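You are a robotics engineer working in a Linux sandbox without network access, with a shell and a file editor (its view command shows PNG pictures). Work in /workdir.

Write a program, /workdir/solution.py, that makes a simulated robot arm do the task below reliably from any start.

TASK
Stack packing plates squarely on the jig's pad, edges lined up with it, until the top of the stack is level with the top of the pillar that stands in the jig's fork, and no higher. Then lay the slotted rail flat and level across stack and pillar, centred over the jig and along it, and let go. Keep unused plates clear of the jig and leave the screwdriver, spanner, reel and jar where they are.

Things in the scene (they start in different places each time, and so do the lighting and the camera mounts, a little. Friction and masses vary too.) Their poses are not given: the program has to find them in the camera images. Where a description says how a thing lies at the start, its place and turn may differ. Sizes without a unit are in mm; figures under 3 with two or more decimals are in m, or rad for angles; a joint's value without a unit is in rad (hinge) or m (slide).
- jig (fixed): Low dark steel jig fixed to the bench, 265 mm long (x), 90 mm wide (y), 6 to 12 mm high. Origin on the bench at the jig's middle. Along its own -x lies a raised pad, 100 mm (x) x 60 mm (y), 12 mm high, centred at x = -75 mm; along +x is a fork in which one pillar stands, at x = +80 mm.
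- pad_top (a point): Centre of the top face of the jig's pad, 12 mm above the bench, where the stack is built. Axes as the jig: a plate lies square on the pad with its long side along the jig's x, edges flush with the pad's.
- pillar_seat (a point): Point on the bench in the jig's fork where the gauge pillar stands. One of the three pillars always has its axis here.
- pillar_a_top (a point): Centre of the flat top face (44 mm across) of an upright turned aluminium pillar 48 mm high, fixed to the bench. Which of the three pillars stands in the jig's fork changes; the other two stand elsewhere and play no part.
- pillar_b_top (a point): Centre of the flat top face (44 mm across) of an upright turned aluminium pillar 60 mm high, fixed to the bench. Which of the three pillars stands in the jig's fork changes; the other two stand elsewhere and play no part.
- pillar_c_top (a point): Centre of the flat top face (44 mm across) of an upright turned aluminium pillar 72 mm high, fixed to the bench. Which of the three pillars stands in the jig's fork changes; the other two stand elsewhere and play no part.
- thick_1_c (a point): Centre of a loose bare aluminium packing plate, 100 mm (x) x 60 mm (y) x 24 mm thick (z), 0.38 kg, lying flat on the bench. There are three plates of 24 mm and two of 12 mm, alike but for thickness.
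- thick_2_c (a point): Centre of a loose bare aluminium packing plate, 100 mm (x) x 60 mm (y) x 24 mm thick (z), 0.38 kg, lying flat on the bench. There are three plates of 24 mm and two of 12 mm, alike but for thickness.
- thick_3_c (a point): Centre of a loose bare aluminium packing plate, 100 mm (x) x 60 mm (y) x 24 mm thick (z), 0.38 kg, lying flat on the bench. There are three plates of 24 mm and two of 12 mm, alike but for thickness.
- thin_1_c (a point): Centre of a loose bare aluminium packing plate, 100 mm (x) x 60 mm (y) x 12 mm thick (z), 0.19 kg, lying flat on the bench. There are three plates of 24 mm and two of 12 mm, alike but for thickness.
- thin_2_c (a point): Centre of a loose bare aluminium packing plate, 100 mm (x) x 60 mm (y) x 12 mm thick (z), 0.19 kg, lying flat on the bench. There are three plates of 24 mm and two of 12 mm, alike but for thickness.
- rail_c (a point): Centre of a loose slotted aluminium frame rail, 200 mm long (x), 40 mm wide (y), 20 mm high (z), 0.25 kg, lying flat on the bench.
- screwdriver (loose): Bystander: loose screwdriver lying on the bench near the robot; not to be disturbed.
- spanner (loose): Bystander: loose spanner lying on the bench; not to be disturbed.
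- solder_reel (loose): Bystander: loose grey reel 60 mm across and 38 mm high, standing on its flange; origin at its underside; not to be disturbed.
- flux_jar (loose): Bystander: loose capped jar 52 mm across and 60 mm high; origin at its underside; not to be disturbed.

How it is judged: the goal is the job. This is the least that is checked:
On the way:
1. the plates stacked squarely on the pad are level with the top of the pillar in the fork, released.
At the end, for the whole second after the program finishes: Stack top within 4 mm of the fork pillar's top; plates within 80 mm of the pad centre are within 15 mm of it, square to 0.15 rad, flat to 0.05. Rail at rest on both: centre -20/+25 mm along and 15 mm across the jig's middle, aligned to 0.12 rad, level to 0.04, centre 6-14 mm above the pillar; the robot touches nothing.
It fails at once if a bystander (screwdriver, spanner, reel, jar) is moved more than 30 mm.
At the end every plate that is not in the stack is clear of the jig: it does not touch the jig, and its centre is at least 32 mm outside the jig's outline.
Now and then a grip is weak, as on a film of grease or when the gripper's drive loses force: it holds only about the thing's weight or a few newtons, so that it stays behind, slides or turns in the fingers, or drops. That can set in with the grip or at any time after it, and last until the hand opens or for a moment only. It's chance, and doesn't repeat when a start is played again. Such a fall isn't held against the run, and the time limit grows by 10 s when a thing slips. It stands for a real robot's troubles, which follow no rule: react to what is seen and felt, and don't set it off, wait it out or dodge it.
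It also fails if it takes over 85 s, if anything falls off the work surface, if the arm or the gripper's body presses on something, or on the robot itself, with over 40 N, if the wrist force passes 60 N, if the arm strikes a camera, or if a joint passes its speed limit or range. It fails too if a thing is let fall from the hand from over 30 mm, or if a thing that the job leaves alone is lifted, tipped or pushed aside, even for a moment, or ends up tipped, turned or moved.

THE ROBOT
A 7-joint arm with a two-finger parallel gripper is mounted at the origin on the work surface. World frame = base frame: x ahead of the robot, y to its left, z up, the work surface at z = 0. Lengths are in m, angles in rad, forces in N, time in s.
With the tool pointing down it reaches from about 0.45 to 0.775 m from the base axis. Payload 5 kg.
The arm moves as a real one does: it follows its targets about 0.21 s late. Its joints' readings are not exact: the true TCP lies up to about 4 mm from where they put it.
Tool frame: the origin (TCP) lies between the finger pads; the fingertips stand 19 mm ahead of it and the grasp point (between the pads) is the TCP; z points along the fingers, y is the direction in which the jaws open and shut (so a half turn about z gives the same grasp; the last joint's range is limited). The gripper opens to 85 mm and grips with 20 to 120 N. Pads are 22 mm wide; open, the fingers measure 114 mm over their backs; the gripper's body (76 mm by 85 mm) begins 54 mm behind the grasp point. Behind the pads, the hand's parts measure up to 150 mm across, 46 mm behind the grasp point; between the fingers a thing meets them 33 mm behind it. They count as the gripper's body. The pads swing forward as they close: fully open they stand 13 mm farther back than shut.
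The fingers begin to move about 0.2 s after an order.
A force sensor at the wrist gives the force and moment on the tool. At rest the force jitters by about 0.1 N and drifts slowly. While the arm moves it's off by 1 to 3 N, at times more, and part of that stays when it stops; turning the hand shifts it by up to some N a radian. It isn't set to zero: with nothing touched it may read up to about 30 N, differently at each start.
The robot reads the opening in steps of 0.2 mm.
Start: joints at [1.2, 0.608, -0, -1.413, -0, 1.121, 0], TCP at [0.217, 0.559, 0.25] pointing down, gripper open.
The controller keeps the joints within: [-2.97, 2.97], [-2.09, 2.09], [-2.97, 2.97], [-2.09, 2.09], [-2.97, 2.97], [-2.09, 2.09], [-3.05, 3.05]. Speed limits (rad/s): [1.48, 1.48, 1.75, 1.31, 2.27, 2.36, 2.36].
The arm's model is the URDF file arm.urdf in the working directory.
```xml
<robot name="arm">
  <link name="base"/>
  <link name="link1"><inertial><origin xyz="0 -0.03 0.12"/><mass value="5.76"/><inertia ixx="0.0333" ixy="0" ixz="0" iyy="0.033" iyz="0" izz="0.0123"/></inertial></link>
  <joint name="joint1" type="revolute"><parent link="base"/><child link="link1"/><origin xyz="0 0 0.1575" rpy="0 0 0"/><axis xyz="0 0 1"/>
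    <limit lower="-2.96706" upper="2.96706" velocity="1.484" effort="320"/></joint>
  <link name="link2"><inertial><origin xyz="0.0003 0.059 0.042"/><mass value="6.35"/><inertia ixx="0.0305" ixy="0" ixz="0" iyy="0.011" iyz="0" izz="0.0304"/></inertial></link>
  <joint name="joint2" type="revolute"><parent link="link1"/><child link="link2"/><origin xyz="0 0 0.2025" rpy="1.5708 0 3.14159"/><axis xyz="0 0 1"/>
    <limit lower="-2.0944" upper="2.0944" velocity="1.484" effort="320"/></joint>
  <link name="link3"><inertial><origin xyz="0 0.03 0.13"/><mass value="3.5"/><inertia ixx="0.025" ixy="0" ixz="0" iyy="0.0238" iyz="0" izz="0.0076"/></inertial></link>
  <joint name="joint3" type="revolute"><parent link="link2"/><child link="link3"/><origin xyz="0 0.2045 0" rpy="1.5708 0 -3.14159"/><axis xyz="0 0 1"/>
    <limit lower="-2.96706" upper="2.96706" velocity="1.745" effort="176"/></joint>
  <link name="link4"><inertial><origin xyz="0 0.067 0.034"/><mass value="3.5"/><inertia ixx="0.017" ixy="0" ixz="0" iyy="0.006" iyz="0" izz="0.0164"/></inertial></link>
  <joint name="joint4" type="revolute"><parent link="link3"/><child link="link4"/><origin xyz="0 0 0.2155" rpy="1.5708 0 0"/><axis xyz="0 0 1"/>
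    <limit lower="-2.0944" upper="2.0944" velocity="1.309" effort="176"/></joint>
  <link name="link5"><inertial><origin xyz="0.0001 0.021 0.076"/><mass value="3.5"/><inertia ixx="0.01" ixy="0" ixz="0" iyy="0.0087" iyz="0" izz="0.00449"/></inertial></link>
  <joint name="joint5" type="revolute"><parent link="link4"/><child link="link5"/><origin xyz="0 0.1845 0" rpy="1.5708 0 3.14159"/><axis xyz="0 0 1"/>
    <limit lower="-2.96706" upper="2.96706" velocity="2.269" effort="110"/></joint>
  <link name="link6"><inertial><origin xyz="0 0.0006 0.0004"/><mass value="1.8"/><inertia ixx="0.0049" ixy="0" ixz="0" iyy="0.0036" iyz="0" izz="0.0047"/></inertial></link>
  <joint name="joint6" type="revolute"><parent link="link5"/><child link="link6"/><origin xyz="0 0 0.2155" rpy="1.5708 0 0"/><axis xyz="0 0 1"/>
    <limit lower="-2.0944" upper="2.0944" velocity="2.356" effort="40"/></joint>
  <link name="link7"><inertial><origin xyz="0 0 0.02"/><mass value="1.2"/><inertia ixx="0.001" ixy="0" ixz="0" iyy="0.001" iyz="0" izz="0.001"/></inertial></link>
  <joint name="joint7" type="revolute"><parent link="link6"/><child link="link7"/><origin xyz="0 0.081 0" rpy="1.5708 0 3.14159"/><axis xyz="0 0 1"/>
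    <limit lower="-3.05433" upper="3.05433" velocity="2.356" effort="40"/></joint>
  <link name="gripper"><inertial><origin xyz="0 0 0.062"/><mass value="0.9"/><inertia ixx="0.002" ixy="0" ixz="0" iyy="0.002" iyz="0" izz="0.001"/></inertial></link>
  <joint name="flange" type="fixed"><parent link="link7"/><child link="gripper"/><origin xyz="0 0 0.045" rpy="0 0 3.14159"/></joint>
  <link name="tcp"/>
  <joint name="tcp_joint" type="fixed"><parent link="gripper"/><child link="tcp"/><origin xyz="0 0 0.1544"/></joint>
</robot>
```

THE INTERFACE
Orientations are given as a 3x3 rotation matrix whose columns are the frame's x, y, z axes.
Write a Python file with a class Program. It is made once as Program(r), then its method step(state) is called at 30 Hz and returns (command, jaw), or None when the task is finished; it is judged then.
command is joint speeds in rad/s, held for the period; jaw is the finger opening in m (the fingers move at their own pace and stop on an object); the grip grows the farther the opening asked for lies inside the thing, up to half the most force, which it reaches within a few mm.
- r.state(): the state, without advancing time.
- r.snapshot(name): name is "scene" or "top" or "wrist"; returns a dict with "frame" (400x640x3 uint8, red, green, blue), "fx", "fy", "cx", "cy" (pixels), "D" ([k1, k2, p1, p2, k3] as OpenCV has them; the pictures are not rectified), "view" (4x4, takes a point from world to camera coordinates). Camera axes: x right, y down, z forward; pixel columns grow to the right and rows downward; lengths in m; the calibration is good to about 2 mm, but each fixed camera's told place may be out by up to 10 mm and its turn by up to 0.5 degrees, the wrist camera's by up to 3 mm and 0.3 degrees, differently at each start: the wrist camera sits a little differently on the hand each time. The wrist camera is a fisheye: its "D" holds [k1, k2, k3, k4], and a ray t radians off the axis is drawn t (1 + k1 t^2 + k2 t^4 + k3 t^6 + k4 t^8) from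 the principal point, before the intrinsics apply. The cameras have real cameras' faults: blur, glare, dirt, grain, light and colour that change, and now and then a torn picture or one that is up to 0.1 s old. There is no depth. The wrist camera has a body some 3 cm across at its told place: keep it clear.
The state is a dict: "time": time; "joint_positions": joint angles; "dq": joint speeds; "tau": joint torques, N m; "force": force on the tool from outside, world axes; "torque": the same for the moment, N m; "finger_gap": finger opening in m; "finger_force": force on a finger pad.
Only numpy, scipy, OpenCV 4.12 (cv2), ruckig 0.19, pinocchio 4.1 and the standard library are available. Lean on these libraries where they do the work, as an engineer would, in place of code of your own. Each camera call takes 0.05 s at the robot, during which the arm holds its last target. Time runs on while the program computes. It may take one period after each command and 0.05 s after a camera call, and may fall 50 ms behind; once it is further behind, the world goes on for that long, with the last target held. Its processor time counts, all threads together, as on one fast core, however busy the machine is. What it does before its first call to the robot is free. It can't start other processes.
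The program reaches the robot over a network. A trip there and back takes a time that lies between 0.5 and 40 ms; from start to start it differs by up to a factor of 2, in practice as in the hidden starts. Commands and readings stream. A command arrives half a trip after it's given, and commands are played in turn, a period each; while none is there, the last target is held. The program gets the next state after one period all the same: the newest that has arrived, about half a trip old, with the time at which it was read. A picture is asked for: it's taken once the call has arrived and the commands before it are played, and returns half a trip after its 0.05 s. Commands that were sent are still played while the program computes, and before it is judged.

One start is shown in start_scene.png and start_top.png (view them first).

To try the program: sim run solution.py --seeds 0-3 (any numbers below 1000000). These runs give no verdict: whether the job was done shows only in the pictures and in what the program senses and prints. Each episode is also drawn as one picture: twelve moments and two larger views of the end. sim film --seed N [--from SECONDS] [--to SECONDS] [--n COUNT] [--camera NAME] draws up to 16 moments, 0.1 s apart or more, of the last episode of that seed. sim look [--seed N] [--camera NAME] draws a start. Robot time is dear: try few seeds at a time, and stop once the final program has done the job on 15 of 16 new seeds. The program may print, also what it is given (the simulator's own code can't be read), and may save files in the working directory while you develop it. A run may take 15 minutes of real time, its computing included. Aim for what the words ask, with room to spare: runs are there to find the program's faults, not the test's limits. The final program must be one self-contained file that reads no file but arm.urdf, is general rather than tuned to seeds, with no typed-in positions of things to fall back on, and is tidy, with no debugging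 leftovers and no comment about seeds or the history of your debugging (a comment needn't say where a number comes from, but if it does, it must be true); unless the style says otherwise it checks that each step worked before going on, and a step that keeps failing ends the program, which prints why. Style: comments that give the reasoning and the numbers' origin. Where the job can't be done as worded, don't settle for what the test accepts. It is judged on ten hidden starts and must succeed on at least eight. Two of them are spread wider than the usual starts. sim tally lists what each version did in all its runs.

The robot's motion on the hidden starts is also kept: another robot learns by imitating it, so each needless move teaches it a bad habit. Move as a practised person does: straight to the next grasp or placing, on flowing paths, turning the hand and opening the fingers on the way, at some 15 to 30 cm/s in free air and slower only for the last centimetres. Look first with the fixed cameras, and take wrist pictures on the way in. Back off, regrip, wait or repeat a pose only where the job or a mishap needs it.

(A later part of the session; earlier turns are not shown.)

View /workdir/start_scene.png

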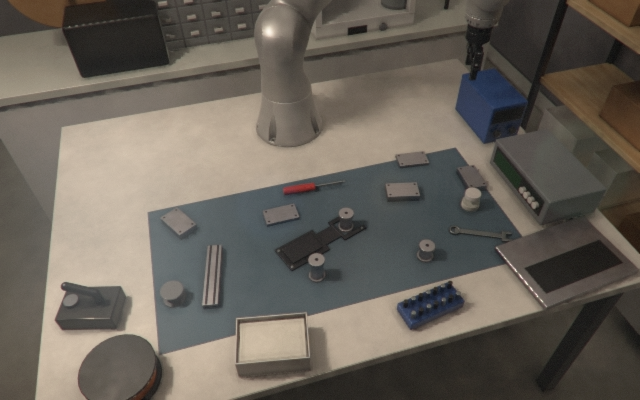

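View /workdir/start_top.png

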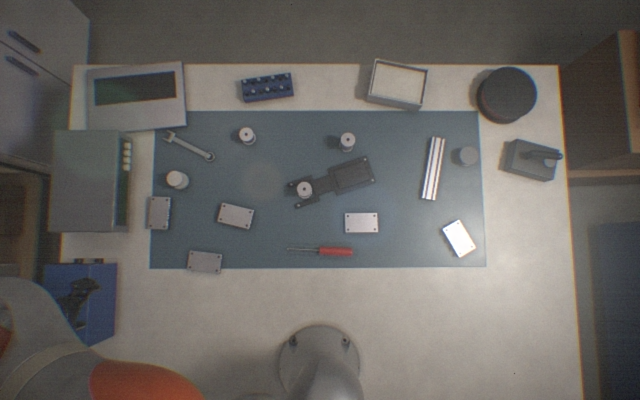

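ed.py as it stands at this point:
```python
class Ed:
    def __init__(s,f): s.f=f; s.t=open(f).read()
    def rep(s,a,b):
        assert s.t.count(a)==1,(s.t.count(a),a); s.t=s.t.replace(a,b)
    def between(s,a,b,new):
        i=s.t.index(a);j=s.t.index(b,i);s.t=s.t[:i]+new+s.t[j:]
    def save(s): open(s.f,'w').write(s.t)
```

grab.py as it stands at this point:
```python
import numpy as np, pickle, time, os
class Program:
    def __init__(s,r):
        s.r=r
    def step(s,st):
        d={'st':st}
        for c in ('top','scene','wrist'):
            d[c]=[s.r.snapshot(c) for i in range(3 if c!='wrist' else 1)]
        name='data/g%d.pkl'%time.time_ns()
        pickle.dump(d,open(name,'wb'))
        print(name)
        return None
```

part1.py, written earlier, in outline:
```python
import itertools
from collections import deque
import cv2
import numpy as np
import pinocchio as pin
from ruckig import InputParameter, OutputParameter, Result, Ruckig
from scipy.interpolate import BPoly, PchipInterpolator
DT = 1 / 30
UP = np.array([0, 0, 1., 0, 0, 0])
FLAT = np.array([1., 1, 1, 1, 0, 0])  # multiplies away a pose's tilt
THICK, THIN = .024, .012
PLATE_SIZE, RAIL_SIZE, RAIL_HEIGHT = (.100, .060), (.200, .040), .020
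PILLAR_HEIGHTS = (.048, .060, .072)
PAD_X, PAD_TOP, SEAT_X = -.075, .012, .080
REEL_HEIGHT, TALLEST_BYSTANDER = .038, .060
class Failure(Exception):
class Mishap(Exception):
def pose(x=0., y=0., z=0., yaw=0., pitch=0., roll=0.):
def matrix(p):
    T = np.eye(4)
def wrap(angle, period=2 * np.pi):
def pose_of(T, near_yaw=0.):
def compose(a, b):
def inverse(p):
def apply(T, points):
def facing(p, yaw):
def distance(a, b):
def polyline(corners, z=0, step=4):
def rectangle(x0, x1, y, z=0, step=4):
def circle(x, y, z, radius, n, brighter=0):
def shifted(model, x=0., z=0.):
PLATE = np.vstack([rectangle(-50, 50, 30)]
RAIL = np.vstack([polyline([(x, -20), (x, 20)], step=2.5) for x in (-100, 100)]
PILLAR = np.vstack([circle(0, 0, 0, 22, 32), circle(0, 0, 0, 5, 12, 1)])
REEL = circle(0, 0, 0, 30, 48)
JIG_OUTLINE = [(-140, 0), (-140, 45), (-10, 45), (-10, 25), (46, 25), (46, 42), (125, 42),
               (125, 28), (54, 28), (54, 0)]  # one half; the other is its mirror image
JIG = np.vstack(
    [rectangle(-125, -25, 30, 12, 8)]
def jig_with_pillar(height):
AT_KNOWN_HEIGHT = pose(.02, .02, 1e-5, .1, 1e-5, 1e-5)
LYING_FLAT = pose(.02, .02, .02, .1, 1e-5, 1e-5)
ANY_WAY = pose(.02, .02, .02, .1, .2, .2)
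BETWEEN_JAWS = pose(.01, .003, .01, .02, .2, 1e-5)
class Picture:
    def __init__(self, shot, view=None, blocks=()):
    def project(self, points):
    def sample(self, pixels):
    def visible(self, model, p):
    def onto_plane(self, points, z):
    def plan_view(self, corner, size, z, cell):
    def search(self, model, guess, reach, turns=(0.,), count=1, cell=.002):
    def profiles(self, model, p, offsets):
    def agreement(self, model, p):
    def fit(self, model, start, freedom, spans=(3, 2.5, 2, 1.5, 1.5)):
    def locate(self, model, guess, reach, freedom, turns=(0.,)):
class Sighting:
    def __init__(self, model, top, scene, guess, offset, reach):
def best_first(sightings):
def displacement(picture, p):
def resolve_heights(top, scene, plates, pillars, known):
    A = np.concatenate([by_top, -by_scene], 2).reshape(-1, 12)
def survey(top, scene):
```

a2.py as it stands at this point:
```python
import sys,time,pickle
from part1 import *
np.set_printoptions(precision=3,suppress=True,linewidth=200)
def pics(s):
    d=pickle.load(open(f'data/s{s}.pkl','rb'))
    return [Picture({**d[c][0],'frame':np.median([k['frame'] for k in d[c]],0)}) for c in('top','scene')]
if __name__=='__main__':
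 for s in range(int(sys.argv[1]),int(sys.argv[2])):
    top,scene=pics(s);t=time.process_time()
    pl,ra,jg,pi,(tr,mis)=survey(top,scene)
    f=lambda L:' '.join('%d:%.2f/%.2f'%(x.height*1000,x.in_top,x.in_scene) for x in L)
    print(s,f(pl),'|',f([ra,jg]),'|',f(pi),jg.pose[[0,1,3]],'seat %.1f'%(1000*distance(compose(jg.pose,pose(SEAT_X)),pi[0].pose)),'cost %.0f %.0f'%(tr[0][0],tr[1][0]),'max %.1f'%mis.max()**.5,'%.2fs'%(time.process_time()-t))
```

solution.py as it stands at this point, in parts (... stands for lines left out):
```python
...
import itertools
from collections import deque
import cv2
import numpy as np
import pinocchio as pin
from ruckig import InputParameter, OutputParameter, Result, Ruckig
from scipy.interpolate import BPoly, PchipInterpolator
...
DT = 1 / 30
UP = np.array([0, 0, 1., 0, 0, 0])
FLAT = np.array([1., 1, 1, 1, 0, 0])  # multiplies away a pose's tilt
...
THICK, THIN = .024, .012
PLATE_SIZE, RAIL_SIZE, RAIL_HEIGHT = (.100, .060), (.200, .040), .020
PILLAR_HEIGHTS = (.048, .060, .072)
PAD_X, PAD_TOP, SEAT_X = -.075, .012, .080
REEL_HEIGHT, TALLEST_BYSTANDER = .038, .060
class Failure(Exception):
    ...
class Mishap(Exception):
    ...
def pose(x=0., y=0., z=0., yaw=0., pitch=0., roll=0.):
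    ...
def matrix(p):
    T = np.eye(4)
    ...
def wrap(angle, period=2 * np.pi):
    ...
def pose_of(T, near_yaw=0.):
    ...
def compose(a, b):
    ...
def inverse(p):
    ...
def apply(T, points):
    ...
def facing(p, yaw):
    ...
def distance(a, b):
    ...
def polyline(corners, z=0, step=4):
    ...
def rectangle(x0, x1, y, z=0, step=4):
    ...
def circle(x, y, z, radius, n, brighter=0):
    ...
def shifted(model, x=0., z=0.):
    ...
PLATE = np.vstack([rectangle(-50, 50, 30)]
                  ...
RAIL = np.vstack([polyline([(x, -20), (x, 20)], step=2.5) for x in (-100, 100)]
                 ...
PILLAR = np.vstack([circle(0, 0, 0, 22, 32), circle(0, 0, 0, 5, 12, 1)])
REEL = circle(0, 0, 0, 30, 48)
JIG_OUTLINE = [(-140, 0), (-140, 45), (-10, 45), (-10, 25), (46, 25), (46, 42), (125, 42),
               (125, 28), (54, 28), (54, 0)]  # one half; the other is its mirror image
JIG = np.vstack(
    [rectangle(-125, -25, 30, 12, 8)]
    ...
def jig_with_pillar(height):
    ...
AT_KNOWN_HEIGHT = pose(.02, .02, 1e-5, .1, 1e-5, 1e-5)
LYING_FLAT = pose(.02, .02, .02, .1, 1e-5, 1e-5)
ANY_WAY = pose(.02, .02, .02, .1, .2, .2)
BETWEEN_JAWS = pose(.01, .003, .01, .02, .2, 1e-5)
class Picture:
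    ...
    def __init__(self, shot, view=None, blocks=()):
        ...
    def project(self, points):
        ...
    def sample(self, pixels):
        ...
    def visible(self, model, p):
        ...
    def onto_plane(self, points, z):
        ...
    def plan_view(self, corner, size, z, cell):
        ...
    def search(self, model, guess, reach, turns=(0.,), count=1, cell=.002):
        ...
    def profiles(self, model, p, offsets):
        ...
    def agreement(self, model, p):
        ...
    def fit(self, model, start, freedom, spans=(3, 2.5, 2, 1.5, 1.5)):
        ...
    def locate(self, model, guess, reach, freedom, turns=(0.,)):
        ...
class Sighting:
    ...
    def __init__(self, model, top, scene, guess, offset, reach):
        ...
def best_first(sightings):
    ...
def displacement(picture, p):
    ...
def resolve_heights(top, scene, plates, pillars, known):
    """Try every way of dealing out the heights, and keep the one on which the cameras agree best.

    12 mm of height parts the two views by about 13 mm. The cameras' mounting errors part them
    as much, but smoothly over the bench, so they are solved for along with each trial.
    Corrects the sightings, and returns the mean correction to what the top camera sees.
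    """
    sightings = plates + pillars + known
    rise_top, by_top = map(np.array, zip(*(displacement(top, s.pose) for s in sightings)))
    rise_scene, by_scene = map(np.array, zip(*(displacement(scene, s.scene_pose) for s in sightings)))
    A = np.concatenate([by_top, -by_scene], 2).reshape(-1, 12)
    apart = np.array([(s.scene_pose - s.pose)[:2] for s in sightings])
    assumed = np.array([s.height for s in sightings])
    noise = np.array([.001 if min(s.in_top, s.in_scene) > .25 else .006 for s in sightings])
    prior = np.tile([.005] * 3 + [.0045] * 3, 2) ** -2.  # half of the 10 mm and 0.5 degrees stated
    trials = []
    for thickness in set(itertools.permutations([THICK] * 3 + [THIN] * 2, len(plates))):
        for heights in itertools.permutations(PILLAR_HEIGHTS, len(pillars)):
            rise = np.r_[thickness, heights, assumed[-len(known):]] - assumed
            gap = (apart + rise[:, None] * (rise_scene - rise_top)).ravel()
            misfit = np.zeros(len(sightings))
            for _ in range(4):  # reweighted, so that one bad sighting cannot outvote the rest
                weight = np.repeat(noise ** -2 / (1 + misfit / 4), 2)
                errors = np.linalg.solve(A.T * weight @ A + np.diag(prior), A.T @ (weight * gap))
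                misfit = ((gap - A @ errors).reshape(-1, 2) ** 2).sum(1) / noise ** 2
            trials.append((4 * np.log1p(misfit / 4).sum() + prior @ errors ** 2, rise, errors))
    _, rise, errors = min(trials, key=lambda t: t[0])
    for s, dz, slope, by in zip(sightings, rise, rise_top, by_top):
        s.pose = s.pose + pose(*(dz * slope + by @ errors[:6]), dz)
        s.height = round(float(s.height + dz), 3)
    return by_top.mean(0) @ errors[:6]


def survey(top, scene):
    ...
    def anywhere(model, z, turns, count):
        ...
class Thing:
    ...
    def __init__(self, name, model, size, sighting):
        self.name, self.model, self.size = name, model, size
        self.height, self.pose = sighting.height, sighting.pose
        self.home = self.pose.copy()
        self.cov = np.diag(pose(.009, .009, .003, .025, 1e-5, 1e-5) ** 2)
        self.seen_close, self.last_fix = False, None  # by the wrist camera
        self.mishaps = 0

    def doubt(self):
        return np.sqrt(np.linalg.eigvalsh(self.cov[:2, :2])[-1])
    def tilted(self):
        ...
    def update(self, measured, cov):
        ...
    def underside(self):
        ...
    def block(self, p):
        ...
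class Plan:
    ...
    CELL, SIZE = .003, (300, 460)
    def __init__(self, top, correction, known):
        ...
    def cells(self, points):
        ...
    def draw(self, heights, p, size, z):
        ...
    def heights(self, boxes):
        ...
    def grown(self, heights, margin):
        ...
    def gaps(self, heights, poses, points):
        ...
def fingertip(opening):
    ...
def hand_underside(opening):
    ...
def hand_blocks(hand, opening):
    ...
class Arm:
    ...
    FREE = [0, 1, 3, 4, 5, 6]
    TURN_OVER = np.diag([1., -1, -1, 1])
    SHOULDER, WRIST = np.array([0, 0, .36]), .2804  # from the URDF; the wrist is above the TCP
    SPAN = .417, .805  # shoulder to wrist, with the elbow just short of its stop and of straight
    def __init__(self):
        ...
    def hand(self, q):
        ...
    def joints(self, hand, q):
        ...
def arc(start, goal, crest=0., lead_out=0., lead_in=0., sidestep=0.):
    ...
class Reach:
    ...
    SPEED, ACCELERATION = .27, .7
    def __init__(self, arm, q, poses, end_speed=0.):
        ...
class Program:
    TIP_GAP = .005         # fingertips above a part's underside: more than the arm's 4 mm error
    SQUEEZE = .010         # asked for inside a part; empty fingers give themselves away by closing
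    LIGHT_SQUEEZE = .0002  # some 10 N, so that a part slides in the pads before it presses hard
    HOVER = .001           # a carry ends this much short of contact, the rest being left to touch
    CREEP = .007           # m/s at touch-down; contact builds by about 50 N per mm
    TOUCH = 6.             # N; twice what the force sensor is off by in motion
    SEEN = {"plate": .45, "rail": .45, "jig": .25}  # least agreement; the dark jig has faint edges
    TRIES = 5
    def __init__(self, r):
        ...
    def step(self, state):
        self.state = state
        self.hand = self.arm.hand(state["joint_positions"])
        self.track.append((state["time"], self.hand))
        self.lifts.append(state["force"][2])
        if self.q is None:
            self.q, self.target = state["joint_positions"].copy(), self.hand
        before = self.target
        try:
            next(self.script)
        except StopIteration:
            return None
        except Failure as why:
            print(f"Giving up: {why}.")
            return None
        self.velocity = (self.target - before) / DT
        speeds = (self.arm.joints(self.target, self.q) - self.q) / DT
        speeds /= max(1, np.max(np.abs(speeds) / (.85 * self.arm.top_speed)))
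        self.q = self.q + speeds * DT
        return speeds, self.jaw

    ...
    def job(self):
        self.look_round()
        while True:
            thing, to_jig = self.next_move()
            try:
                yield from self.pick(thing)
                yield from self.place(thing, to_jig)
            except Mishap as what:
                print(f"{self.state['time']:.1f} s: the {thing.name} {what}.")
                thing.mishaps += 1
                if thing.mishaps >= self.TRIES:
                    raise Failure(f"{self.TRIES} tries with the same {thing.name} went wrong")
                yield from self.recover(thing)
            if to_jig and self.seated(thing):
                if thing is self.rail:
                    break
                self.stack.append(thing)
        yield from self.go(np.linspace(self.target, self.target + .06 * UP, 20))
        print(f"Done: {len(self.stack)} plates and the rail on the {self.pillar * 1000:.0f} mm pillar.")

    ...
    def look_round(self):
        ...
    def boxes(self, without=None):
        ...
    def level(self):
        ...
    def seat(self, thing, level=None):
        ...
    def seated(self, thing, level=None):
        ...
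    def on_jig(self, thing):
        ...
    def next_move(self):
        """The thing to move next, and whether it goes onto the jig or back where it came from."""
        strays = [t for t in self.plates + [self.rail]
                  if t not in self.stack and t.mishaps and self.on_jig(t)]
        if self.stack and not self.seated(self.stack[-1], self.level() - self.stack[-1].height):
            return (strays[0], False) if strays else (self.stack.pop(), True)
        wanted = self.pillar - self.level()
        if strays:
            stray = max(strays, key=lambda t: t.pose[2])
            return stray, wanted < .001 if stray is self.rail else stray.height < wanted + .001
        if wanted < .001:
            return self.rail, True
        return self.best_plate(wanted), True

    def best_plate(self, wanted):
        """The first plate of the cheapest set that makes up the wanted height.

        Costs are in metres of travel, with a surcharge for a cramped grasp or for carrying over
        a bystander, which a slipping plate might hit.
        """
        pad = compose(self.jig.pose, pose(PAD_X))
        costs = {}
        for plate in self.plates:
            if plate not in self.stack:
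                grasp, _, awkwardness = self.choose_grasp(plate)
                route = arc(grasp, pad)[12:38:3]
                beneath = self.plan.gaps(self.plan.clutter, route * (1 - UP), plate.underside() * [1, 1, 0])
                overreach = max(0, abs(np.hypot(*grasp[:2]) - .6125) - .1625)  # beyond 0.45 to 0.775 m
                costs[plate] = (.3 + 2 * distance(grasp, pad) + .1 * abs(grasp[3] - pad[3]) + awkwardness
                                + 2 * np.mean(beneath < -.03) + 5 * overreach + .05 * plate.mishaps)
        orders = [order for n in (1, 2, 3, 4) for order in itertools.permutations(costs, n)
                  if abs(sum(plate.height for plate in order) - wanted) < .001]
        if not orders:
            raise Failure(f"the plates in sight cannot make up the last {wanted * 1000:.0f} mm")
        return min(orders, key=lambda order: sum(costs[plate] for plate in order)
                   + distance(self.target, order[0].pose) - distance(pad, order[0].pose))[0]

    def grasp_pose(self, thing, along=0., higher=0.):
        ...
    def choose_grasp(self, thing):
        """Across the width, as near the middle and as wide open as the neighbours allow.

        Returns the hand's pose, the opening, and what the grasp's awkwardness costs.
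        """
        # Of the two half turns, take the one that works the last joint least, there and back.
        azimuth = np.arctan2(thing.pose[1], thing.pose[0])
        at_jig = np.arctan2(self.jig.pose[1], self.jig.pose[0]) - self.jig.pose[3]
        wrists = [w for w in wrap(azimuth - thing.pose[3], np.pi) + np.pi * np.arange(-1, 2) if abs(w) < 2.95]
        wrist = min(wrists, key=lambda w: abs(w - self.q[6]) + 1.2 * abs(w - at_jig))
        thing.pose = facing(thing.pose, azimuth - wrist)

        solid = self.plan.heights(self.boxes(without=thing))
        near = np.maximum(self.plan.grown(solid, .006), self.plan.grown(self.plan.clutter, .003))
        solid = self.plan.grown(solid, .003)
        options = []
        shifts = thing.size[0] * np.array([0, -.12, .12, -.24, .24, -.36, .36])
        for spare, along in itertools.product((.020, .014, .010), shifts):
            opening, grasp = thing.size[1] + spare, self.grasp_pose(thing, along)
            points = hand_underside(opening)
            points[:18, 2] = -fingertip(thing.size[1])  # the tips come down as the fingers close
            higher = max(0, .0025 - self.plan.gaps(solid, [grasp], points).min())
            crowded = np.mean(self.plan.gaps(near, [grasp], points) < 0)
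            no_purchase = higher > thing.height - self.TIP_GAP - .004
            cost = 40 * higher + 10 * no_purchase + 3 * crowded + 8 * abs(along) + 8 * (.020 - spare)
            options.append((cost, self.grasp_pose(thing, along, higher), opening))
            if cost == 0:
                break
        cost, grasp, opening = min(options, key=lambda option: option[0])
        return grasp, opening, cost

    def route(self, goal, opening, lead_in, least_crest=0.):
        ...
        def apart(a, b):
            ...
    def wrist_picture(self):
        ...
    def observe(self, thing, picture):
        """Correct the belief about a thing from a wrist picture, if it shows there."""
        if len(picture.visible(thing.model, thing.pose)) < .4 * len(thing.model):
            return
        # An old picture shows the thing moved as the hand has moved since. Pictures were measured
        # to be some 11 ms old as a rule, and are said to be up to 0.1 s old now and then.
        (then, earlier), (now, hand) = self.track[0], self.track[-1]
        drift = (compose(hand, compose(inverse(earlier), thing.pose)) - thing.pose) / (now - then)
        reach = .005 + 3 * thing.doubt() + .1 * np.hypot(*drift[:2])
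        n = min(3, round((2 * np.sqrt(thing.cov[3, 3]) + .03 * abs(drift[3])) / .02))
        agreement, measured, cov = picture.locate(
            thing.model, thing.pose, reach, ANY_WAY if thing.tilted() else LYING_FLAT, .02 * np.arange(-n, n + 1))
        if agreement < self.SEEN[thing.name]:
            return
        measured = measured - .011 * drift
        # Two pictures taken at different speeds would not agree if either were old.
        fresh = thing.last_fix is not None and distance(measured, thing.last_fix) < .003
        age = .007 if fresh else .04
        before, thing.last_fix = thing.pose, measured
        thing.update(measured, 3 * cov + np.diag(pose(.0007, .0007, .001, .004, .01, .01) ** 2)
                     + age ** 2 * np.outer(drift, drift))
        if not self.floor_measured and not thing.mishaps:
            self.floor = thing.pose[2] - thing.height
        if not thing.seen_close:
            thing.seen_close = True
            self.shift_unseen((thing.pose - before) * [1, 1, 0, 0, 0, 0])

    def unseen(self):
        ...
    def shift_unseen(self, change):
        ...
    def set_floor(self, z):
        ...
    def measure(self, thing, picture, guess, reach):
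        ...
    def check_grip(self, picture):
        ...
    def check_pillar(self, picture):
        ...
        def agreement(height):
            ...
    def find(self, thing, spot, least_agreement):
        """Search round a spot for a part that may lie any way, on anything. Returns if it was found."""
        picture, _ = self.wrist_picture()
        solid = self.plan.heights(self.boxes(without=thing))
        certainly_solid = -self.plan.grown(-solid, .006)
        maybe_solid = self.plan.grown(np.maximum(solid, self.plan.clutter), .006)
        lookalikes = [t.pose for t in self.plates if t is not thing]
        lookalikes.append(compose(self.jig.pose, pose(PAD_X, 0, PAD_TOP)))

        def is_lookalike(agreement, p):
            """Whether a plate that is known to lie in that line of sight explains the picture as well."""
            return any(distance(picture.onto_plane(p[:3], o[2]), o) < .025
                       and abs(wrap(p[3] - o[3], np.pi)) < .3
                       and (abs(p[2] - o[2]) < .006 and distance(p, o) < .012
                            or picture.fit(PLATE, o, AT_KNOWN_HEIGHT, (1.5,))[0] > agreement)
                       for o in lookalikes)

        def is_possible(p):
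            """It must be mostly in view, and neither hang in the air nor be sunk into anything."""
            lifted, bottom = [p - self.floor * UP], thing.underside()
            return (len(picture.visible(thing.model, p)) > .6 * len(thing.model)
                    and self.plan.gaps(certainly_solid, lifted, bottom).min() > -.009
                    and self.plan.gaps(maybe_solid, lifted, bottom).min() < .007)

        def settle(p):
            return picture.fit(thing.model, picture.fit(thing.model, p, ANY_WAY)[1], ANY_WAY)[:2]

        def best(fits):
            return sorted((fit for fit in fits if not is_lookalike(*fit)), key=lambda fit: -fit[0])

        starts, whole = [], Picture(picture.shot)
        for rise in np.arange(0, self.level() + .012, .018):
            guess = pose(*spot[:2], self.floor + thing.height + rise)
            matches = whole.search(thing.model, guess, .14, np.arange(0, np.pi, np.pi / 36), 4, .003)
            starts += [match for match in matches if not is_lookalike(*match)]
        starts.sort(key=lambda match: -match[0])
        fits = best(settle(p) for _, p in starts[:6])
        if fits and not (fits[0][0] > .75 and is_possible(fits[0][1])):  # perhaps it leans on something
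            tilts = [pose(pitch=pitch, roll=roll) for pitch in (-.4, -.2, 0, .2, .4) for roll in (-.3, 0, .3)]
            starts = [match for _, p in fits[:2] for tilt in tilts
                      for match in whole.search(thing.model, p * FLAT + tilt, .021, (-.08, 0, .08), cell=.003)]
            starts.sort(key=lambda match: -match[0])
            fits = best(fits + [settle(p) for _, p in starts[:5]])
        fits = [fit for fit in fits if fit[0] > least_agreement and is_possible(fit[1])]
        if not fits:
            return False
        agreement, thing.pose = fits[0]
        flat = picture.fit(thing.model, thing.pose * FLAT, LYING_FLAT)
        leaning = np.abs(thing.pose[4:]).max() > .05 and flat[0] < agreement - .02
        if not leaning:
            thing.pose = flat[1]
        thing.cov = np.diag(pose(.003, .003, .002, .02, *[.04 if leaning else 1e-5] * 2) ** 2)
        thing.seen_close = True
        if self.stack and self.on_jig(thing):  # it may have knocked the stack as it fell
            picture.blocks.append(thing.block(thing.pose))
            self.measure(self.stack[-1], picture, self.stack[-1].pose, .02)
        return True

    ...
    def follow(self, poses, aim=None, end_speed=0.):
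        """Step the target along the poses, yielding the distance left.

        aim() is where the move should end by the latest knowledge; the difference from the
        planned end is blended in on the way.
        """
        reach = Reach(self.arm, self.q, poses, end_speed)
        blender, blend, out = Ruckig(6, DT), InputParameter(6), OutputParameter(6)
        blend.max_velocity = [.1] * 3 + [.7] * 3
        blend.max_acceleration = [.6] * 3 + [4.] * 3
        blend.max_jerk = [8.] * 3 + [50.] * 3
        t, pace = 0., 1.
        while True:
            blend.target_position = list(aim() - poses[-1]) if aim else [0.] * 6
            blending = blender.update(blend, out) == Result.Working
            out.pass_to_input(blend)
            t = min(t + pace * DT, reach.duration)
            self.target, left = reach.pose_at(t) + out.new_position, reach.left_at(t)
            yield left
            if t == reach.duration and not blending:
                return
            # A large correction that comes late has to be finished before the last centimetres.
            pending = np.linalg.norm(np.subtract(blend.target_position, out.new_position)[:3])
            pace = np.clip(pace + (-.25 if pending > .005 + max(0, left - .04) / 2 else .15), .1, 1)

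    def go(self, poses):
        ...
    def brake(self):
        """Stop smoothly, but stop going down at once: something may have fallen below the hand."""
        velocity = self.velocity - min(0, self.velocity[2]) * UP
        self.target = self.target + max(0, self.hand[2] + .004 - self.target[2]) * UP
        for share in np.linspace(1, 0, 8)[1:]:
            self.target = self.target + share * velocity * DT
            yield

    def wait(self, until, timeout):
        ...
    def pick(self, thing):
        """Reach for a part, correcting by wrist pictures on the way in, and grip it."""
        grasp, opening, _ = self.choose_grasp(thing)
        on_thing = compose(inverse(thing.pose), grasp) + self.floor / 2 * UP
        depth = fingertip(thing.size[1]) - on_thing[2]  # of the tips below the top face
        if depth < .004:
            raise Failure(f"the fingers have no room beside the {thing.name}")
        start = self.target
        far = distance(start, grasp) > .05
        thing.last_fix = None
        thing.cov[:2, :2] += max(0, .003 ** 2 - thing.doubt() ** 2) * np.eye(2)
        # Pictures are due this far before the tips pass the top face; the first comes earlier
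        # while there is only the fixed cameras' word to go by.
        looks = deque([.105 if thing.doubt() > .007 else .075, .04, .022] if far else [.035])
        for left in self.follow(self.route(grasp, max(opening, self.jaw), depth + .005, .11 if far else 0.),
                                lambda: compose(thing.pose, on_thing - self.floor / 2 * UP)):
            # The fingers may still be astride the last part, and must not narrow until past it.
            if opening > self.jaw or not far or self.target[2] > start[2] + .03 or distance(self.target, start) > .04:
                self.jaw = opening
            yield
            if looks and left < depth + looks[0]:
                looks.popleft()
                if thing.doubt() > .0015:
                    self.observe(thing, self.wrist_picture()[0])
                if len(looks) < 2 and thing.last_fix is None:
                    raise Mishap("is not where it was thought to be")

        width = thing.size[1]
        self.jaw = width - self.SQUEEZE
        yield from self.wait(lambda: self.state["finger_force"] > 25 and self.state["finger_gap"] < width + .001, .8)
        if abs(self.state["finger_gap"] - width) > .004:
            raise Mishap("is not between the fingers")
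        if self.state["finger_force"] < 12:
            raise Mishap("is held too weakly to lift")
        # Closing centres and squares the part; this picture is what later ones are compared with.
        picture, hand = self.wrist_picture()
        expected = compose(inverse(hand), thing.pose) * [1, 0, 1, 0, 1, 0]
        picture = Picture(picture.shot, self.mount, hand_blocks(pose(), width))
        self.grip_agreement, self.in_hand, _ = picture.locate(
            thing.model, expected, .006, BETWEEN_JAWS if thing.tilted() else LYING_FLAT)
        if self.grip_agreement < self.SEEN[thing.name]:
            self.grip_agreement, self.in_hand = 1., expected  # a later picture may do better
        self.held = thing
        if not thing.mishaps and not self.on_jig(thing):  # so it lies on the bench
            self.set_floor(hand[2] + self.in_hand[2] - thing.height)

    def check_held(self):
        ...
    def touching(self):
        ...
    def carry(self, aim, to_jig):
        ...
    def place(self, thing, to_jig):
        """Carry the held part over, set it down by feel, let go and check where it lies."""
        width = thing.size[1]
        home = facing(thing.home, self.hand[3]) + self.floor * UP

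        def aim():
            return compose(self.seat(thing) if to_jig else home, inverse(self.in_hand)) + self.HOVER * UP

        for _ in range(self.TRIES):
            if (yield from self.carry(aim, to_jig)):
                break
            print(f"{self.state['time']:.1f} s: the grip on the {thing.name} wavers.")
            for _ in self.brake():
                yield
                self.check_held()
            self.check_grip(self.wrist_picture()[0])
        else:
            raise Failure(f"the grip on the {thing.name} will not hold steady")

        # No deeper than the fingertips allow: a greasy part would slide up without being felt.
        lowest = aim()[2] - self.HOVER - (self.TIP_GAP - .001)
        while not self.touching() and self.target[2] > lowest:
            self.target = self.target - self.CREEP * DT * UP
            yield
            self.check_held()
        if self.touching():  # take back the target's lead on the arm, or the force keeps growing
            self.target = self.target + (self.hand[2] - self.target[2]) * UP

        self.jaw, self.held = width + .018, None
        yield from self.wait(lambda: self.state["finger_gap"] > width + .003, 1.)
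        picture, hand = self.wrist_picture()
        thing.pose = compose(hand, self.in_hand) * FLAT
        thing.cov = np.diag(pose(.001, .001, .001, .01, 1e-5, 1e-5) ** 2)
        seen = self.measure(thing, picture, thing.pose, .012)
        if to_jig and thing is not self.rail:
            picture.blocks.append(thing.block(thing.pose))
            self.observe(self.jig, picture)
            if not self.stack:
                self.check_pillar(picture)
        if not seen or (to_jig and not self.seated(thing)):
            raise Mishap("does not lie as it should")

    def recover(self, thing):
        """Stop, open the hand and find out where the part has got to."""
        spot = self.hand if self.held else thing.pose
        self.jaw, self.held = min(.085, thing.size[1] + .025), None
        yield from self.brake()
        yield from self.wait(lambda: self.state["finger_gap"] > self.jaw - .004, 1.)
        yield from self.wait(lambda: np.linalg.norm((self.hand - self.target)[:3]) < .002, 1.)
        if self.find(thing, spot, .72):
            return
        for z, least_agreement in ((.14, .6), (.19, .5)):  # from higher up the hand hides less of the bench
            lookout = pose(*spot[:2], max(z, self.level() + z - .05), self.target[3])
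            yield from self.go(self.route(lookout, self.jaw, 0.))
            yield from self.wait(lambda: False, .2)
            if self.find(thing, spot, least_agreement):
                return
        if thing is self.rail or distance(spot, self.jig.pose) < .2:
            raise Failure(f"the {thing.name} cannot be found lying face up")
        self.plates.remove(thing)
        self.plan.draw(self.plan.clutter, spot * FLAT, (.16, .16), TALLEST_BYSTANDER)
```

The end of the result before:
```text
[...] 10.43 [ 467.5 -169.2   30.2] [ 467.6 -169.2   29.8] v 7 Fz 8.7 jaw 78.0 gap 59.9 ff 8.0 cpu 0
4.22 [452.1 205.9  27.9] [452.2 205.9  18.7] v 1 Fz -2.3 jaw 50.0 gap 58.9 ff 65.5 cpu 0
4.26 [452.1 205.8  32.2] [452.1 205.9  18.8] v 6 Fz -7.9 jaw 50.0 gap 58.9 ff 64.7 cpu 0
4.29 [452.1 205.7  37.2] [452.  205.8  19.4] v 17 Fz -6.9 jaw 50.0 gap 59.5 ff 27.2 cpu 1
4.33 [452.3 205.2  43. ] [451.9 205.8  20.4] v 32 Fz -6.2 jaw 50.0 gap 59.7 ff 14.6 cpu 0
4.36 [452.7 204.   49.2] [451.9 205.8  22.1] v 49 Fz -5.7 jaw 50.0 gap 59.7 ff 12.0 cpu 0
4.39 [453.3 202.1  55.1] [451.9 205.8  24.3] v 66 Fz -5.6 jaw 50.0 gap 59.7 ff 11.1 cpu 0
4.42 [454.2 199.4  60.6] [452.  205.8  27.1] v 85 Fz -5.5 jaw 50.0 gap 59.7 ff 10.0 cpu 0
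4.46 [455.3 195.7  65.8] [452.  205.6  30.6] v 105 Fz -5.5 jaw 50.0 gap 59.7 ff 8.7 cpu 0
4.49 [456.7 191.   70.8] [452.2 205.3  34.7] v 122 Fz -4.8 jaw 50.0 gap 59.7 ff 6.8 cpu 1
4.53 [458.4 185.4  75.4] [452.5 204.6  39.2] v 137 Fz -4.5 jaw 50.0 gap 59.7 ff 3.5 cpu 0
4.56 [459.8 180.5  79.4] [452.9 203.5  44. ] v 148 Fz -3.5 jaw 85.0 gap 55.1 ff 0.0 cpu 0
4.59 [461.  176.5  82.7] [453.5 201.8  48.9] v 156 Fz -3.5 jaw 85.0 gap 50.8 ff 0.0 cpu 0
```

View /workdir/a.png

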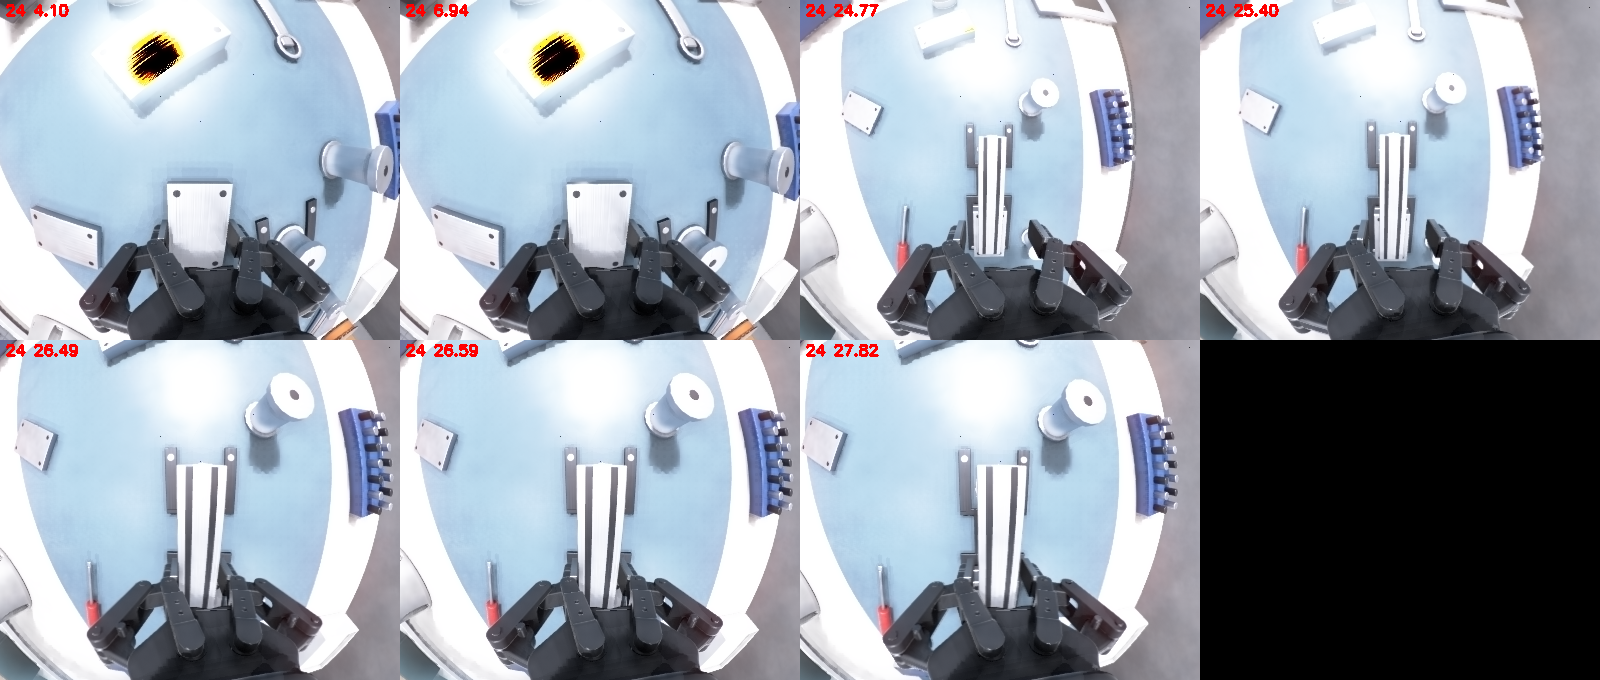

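```bash
cd /workdir; python3 - <<'E'
from ed import Ed
e=Ed('part2.py')
e.rep("        before = self.target\n","")
e.rep("        self.velocity = (self.target - before) / DT\n","")
e.rep("""            self.target, left = reach.pose_at(t) + out.new_position, reach.left_at(t)
""","""            target, left = reach.pose_at(t) + out.new_position, reach.left_at(t)
            self.target, self.velocity = target, (target - self.target) / DT
""")
e.rep("""            if t == reach.duration and not blending:
                return
""","""            if t == reach.duration and not blending:
                self.velocity = pose()
                return
""")
e.rep("""            self.target = self.target + share * velocity * DT
""","""            self.velocity = share * velocity
            self.target = self.target + self.velocity * DT
""")
e.rep("""        leaning = np.abs(thing.pose[4:]).max() > .05 and flat[0] < agreement - .02
""","""        # One picture shows a slight tilt poorly, so flat is believed unless it fits clearly worse.
        leaning = np.abs(thing.pose[4:]).max() > .05 and (flat[0] < agreement - .06 or not is_possible(flat[1]))
""")
e.rep("        self.mishaps = 0\n","        self.mishaps = 0\n        self.handled = False  # whether the fingers have ever closed on it\n        self.in_glare = False  # whether the wrist camera has failed to make it out where it lies\n")
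e.rep("if not self.floor_measured and not thing.mishaps:\n            self.floor = thing.pose[2] - thing.height","if not self.floor_measured and not thing.handled:\n            self.floor = np.clip(thing.pose[2] - thing.height, -.005, .005)")
e.rep("        if not thing.mishaps and not self.on_jig(thing):  # so it lies on the bench\n            self.set_floor(hand[2] + self.in_hand[2] - thing.height)\n","        if on_bench and self.in_hand is not expected:\n            self.set_floor(hand[2] + self.in_hand[2] - thing.height)\n")
e.rep("        self.jaw = width - self.SQUEEZE\n","        on_bench, thing.handled = not thing.handled, True\n        self.jaw = width - self.SQUEEZE\n")
e.rep("if t not in self.stack and t.mishaps and self.on_jig(t)]","if t not in self.stack and t.handled and self.on_jig(t)]")
e.rep("if len(looks) < 2 and thing.last_fix is None:","if len(looks) < 2 and thing.last_fix is None and not thing.in_glare:")
e.rep("+ .05 * plate.mishaps)","+ .05 * plate.mishaps\n                                + 2 * plate.in_glare)")
e.rep("for spare, along in itertools.product((.020, .014, .010), shifts):","widest = .085 - thing.size[1] if thing.in_glare else .020\n        for spare, along in itertools.product((widest, .014, .010), shifts):")
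e.rep("8 * (.020 - spare)","8 * (widest - spare)")
e.rep("""        if thing is self.rail or distance(spot, self.jig.pose) < .2:
            raise Failure(f"the {thing.name} cannot be found lying face up")
        self.plates.remove(thing)
        self.plan.draw(self.plan.clutter, spot * FLAT, (.16, .16), TALLEST_BYSTANDER)
""","""        if not thing.handled:  # then it still lies where the fixed cameras saw it
            thing.in_glare = True
        elif thing is self.rail or distance(spot, self.jig.pose) < .2:
            raise Failure(f"the {thing.name} cannot be found lying face up")
        else:  # it is lost well away from the jig: keep off that area and use a spare
            self.plates.remove(thing)
            self.plan.draw(self.plan.clutter, spot * FLAT, (.16, .16), TALLEST_BYSTANDER)
""")
e.rep("        if self.touching():  # take","        touched = self.touching()\n        if touched:  # take")
e.rep("        if not seen or (to_jig and not self.seated(thing)):","        if not (seen or touched) or (to_jig and not self.seated(thing)):")
e.rep("""        if self.stack and self.on_jig(thing):  # it may""","""        if self.stack and distance(thing.pose, self.stack[-1].pose) < .22:  # it may""")
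e.rep("""            if to_jig and self.seated(thing):
                if thing is self.rail:""","""            if to_jig and thing.handled and self.seated(thing):
                if thing is self.rail:""")
e.save()
E
cat part1.py part2.py > solution.py
sim run grab.py --seeds 100-139 > g.log; python3 - <<'E'
import re,os
for s,n in re.findall(r'seed (\d+):.*?(data/g\d+.pkl)',open('g.log').read(),re.S): os.rename(n,f'data/s{s}.pkl')
t=open('part1.py').read().replace("    _, rise, errors = min(trials","    global DBG; DBG=sorted(t[0] for t in trials)[:2]\n    _, rise, errors = min(trials")
open('p1d.py','w').write(t)
t=open('a2.py').read().replace('from part1 import *','from p1d import *\nimport p1d').replace('(tr,mis)=','_=').replace("(tr[0][0],tr[1][0]),'max %.1f'%mis.max()**.5,","tuple(p1d.DBG),").replace(",'%.2fs'%(time.process_time()-t)","")
open('a2.py','w').write(t)
E
OMP_NUM_THREADS=1 python3 a2.py 100 140 | sed 's/0\.\([0-9][0-9]\)\/0\./\1\//g'
```

```text
100 24:80/69 12:76/70 12:78/67 24:76/64 24:75/65 | 20:80/78 0:61/34 | 72:76/84 48:88/90 60:88/87 [ 0.491 -0.014  1.759] seat 0.7 cost 9 35
101 24:80/63 12:75/67 24:74/67 24:74/66 12:80/59 | 20:79/77 0:66/55 | 72:83/67 48:91/88 60:89/81 [ 0.475 -0.062  1.633] seat 1.0 cost 5 32
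102 12:71/67 24:78/50 24:78/51 12:62/65 24:76/45 | 20:53/37 0:54/54 | 72:89/87 48:87/89 60:89/79 [ 0.457 -0.117  1.331] seat 0.1 cost 35 60
103 24:82/66 12:80/66 24:78/65 12:67/64 24:63/68 | 20:80/81 0:59/28 | 48:87/86 60:88/88 72:68/91 [0.639 0.034 1.807] seat 0.8 cost 9 36
104 24:80/67 12:72/70 24:73/65 24:71/63 12:68/53 | 20:82/78 0:60/52 | 72:79/88 60:90/91 48:88/89 [ 0.498 -0.048  1.336] seat 0.7 cost 9 37
105 24:81/71 24:78/68 12:78/61 24:72/57 12:69/43 | 20:80/76 0:46/42 | 60:85/77 48:86/89 72:82/78 [0.519 0.09  1.564] seat 0.9 cost 16 42
106 24:81/74 12:78/62 12:70/66 24:70/56 24:65/53 | 20:78/75 0:62/55 | 60:89/84 48:87/88 72:76/91 [ 0.48  -0.062  1.703] seat 1.0 cost 9 36
107 24:80/69 24:77/70 12:73/68 24:76/63 12:74/58 | 20:76/61 0:58/32 | 48:86/88 60:88/89 72:89/87 [ 0.652 -0.095  1.882] seat 0.6 cost 3 30
108 24:79/73 12:78/73 24:79/69 24:80/60 12:77/56 | 20:82/76 0:47/38 | 48:92/83 72:88/88 60:82/89 [ 0.462 -0.055  1.501] seat 1.3 cost 11 38
109 24:77/68 12:80/60 12:79/55 24:66/66 24:80/50 | 20:77/78 0:65/50 | 60:82/83 72:89/89 48:83/86 [0.46  0.036 1.731] seat 1.1 cost 12 40
110 12:79/66 12:76/65 24:63/68 24:74/54 24:71/57 | 20:70/74 0:62/47 | 72:87/86 60:90/90 48:90/87 [ 0.472 -0.048  1.578] seat 0.8 cost 15 42
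111 12:76/73 24:79/67 24:80/64 24:76/65 12:72/65 | 20:76/78 0:66/51 | 72:77/72 48:89/84 60:88/83 [ 0.462 -0.001  1.671] seat 1.7 cost 8 35
112 12:81/69 24:77/69 12:78/67 24:80/64 24:70/51 | 20:77/76 0:57/47 | 72:91/83 60:89/89 48:88/84 [ 0.466 -0.053  1.628] seat 1.7 cost 11 40
113 24:80/69 24:79/65 24:75/67 12:77/64 12:77/58 | 20:79/61 0:54/34 | 60:85/86 48:89/89 72:89/87 [0.42  0.087 1.647] seat 1.0 cost 9 37
114 12:76/72 12:74/57 24:69/58 24:78/46 24:74/50 | 20:78/71 0:54/36 | 72:89/52 48:88/85 60:87/77 [0.474 0.117 1.787] seat 0.7 cost 20 46
115 24:81/70 12:78/69 12:79/63 24:79/58 24:73/54 | 20:78/77 0:33/52 | 72:88/86 48:87/90 60:87/87 [ 0.557 -0.039  1.779] seat 0.4 cost 10 35
116 24:81/73 12:81/66 12:76/68 24:79/65 24:65/56 | 20:83/81 0:57/38 | 72:87/89 48:89/91 60:88/87 [0.487 0.03  1.862] seat 0.8 cost 4 31
117 12:72/73 24:78/66 24:75/64 12:79/57 24:75/54 | 20:75/78 0:54/53 | 48:86/78 72:87/84 60:85/85 [ 0.568 -0.012  1.482] seat 0.7 cost 8 35
118 24:80/65 12:80/62 12:77/62 24:70/59 24:70/58 | 20:79/79 0:62/44 | 60:89/83 72:90/89 48:89/87 [ 0.44  -0.063  1.71 ] seat 0.4 cost 9 36
119 12:79/69 24:81/67 24:80/62 24:75/66 12:71/69 | 20:80/74 0:61/40 | 48:82/89 72:89/91 60:90/87 [ 0.609 -0.092  1.795] seat 0.4 cost 4 33
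120 24:79/69 12:76/66 12:75/66 24:77/62 24:75/61 | 20:80/80 0:61/49 | 60:83/80 72:90/91 48:87/83 [0.434 0.124 1.446] seat 0.3 cost 6 35
121 24:78/72 24:79/68 12:76/59 12:72/60 24:72/54 | 20:81/79 0:51/33 | 72:87/83 48:89/89 60:86/85 [0.442 0.031 1.635] seat 3.4 cost 6 34
122 24:77/72 24:79/68 24:80/65 12:76/69 12:75/60 | 20:80/78 0:46/45 | 72:89/86 60:87/80 48:78/88 [ 0.574 -0.004  1.376] seat 1.1 cost 7 35
123 24:76/65 24:81/58 24:78/61 12:66/58 12:66/51 | 20:80/70 0:46/43 | 72:91/83 60:89/89 48:84/86 [ 0.547 -0.023  1.592] seat 0.8 cost 10 37
124 12:81/65 24:78/68 24:74/66 24:61/67 12:65/59 | 20:81/74 0:58/53 | 60:86/82 72:90/89 48:88/89 [ 0.538 -0.025  1.342] seat 0.3 cost 13 41
125 12:79/69 12:78/66 24:80/64 24:81/58 24:64/56 | 20:77/74 0:58/43 | 48:85/85 60:91/90 72:89/90 [0.588 0.017 1.361] seat 0.9 cost 12 39
126 12:76/73 12:68/68 24:75/59 24:76/47 24:69/49 | 20:78/73 0:46/53 | 60:91/77 48:87/87 72:85/88 [ 0.487 -0.021  1.889] seat 0.8 cost 11 37
127 12:80/73 24:80/68 12:76/71 24:77/67 24:73/63 | 20:79/71 0:49/46 | 48:88/79 72:88/89 60:84/90 [0.457 0.125 1.685] seat 0.3 cost 13 39
128 12:78/68 12:80/65 24:77/66 24:76/66 24:74/62 | 20:78/79 0:57/26 | 60:85/89 72:87/89 48:83/89 [ 0.569 -0.015  1.617] seat 0.5 cost 7 35
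129 24:78/68 24:78/67 12:75/67 24:79/63 12:78/57 | 20:77/77 0:61/41 | 72:77/76 48:85/88 60:82/76 [0.492 0.029 1.855] seat 0.4 cost 8 36
130 24:80/69 24:77/72 24:78/60 12:68/66 12:66/63 | 20:73/77 0:54/45 | 60:87/84 48:88/88 72:57/89 [0.468 0.111 1.808] seat 0.0 cost 8 37
131 24:78/67 24:79/64 24:75/62 12:76/61 12:72/58 | 20:80/79 0:62/39 | 48:85/82 72:88/88 60:88/82 [ 0.432 -0.017  1.356] seat 2.0 cost 9 36
132 24:79/68 12:71/66 24:66/70 12:68/60 24:60/62 | 20:79/78 0:60/51 | 72:88/86 60:90/90 48:73/88 [ 0.521 -0.078  1.826] seat 0.4 cost 7 35
133 12:75/69 12:76/67 24:73/65 24:72/64 24:72/57 | 20:78/77 0:60/49 | 60:85/74 72:88/87 48:88/86 [ 0.509 -0.065  1.403] seat 0.5 cost 9 37
134 24:78/66 12:80/63 12:64/72 24:73/59 24:74/58 | 20:81/72 0:57/49 | 48:89/77 60:88/87 72:87/86 [ 0.438 -0.044  1.482] seat 1.1 cost 8 34
135 24:78/70 24:79/68 12:78/66 12:76/64 24:71/65 | 20:79/77 0:60/42 | 60:85/86 48:86/89 72:74/88 [0.5   0.078 1.893] seat 0.4 cost 9 37
136 24:74/75 24:81/66 24:78/65 12:77/65 12:69/58 | 20:78/67 0:53/53 | 60:86/87 72:90/91 48:86/87 [ 0.444 -0.015  1.484] seat 3.4 cost 10 37
137 24:77/67 12:79/61 24:75/61 12:73/58 24:77/50 | 20:77/71 0:48/50 | 72:87/81 60:83/90 48:86/68 [0.438 0.042 1.773] seat 1.1 cost 9 35
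138 24:78/74 12:79/66 12:70/65 24:76/51 24:77/42 | 20:79/76 0:56/52 | 72:89/75 60:89/89 48:86/81 [0.475 0.018 1.275] seat 0.5 cost 7 34
139 12:80/70 24:79/66 24:79/65 12:75/68 24:79/60 | 20:80/76 0:46/53 | 60:90/85 48:87/90 72:88/85 [0.546 0.004 1.309] seat 3.0 cost 11 39
```

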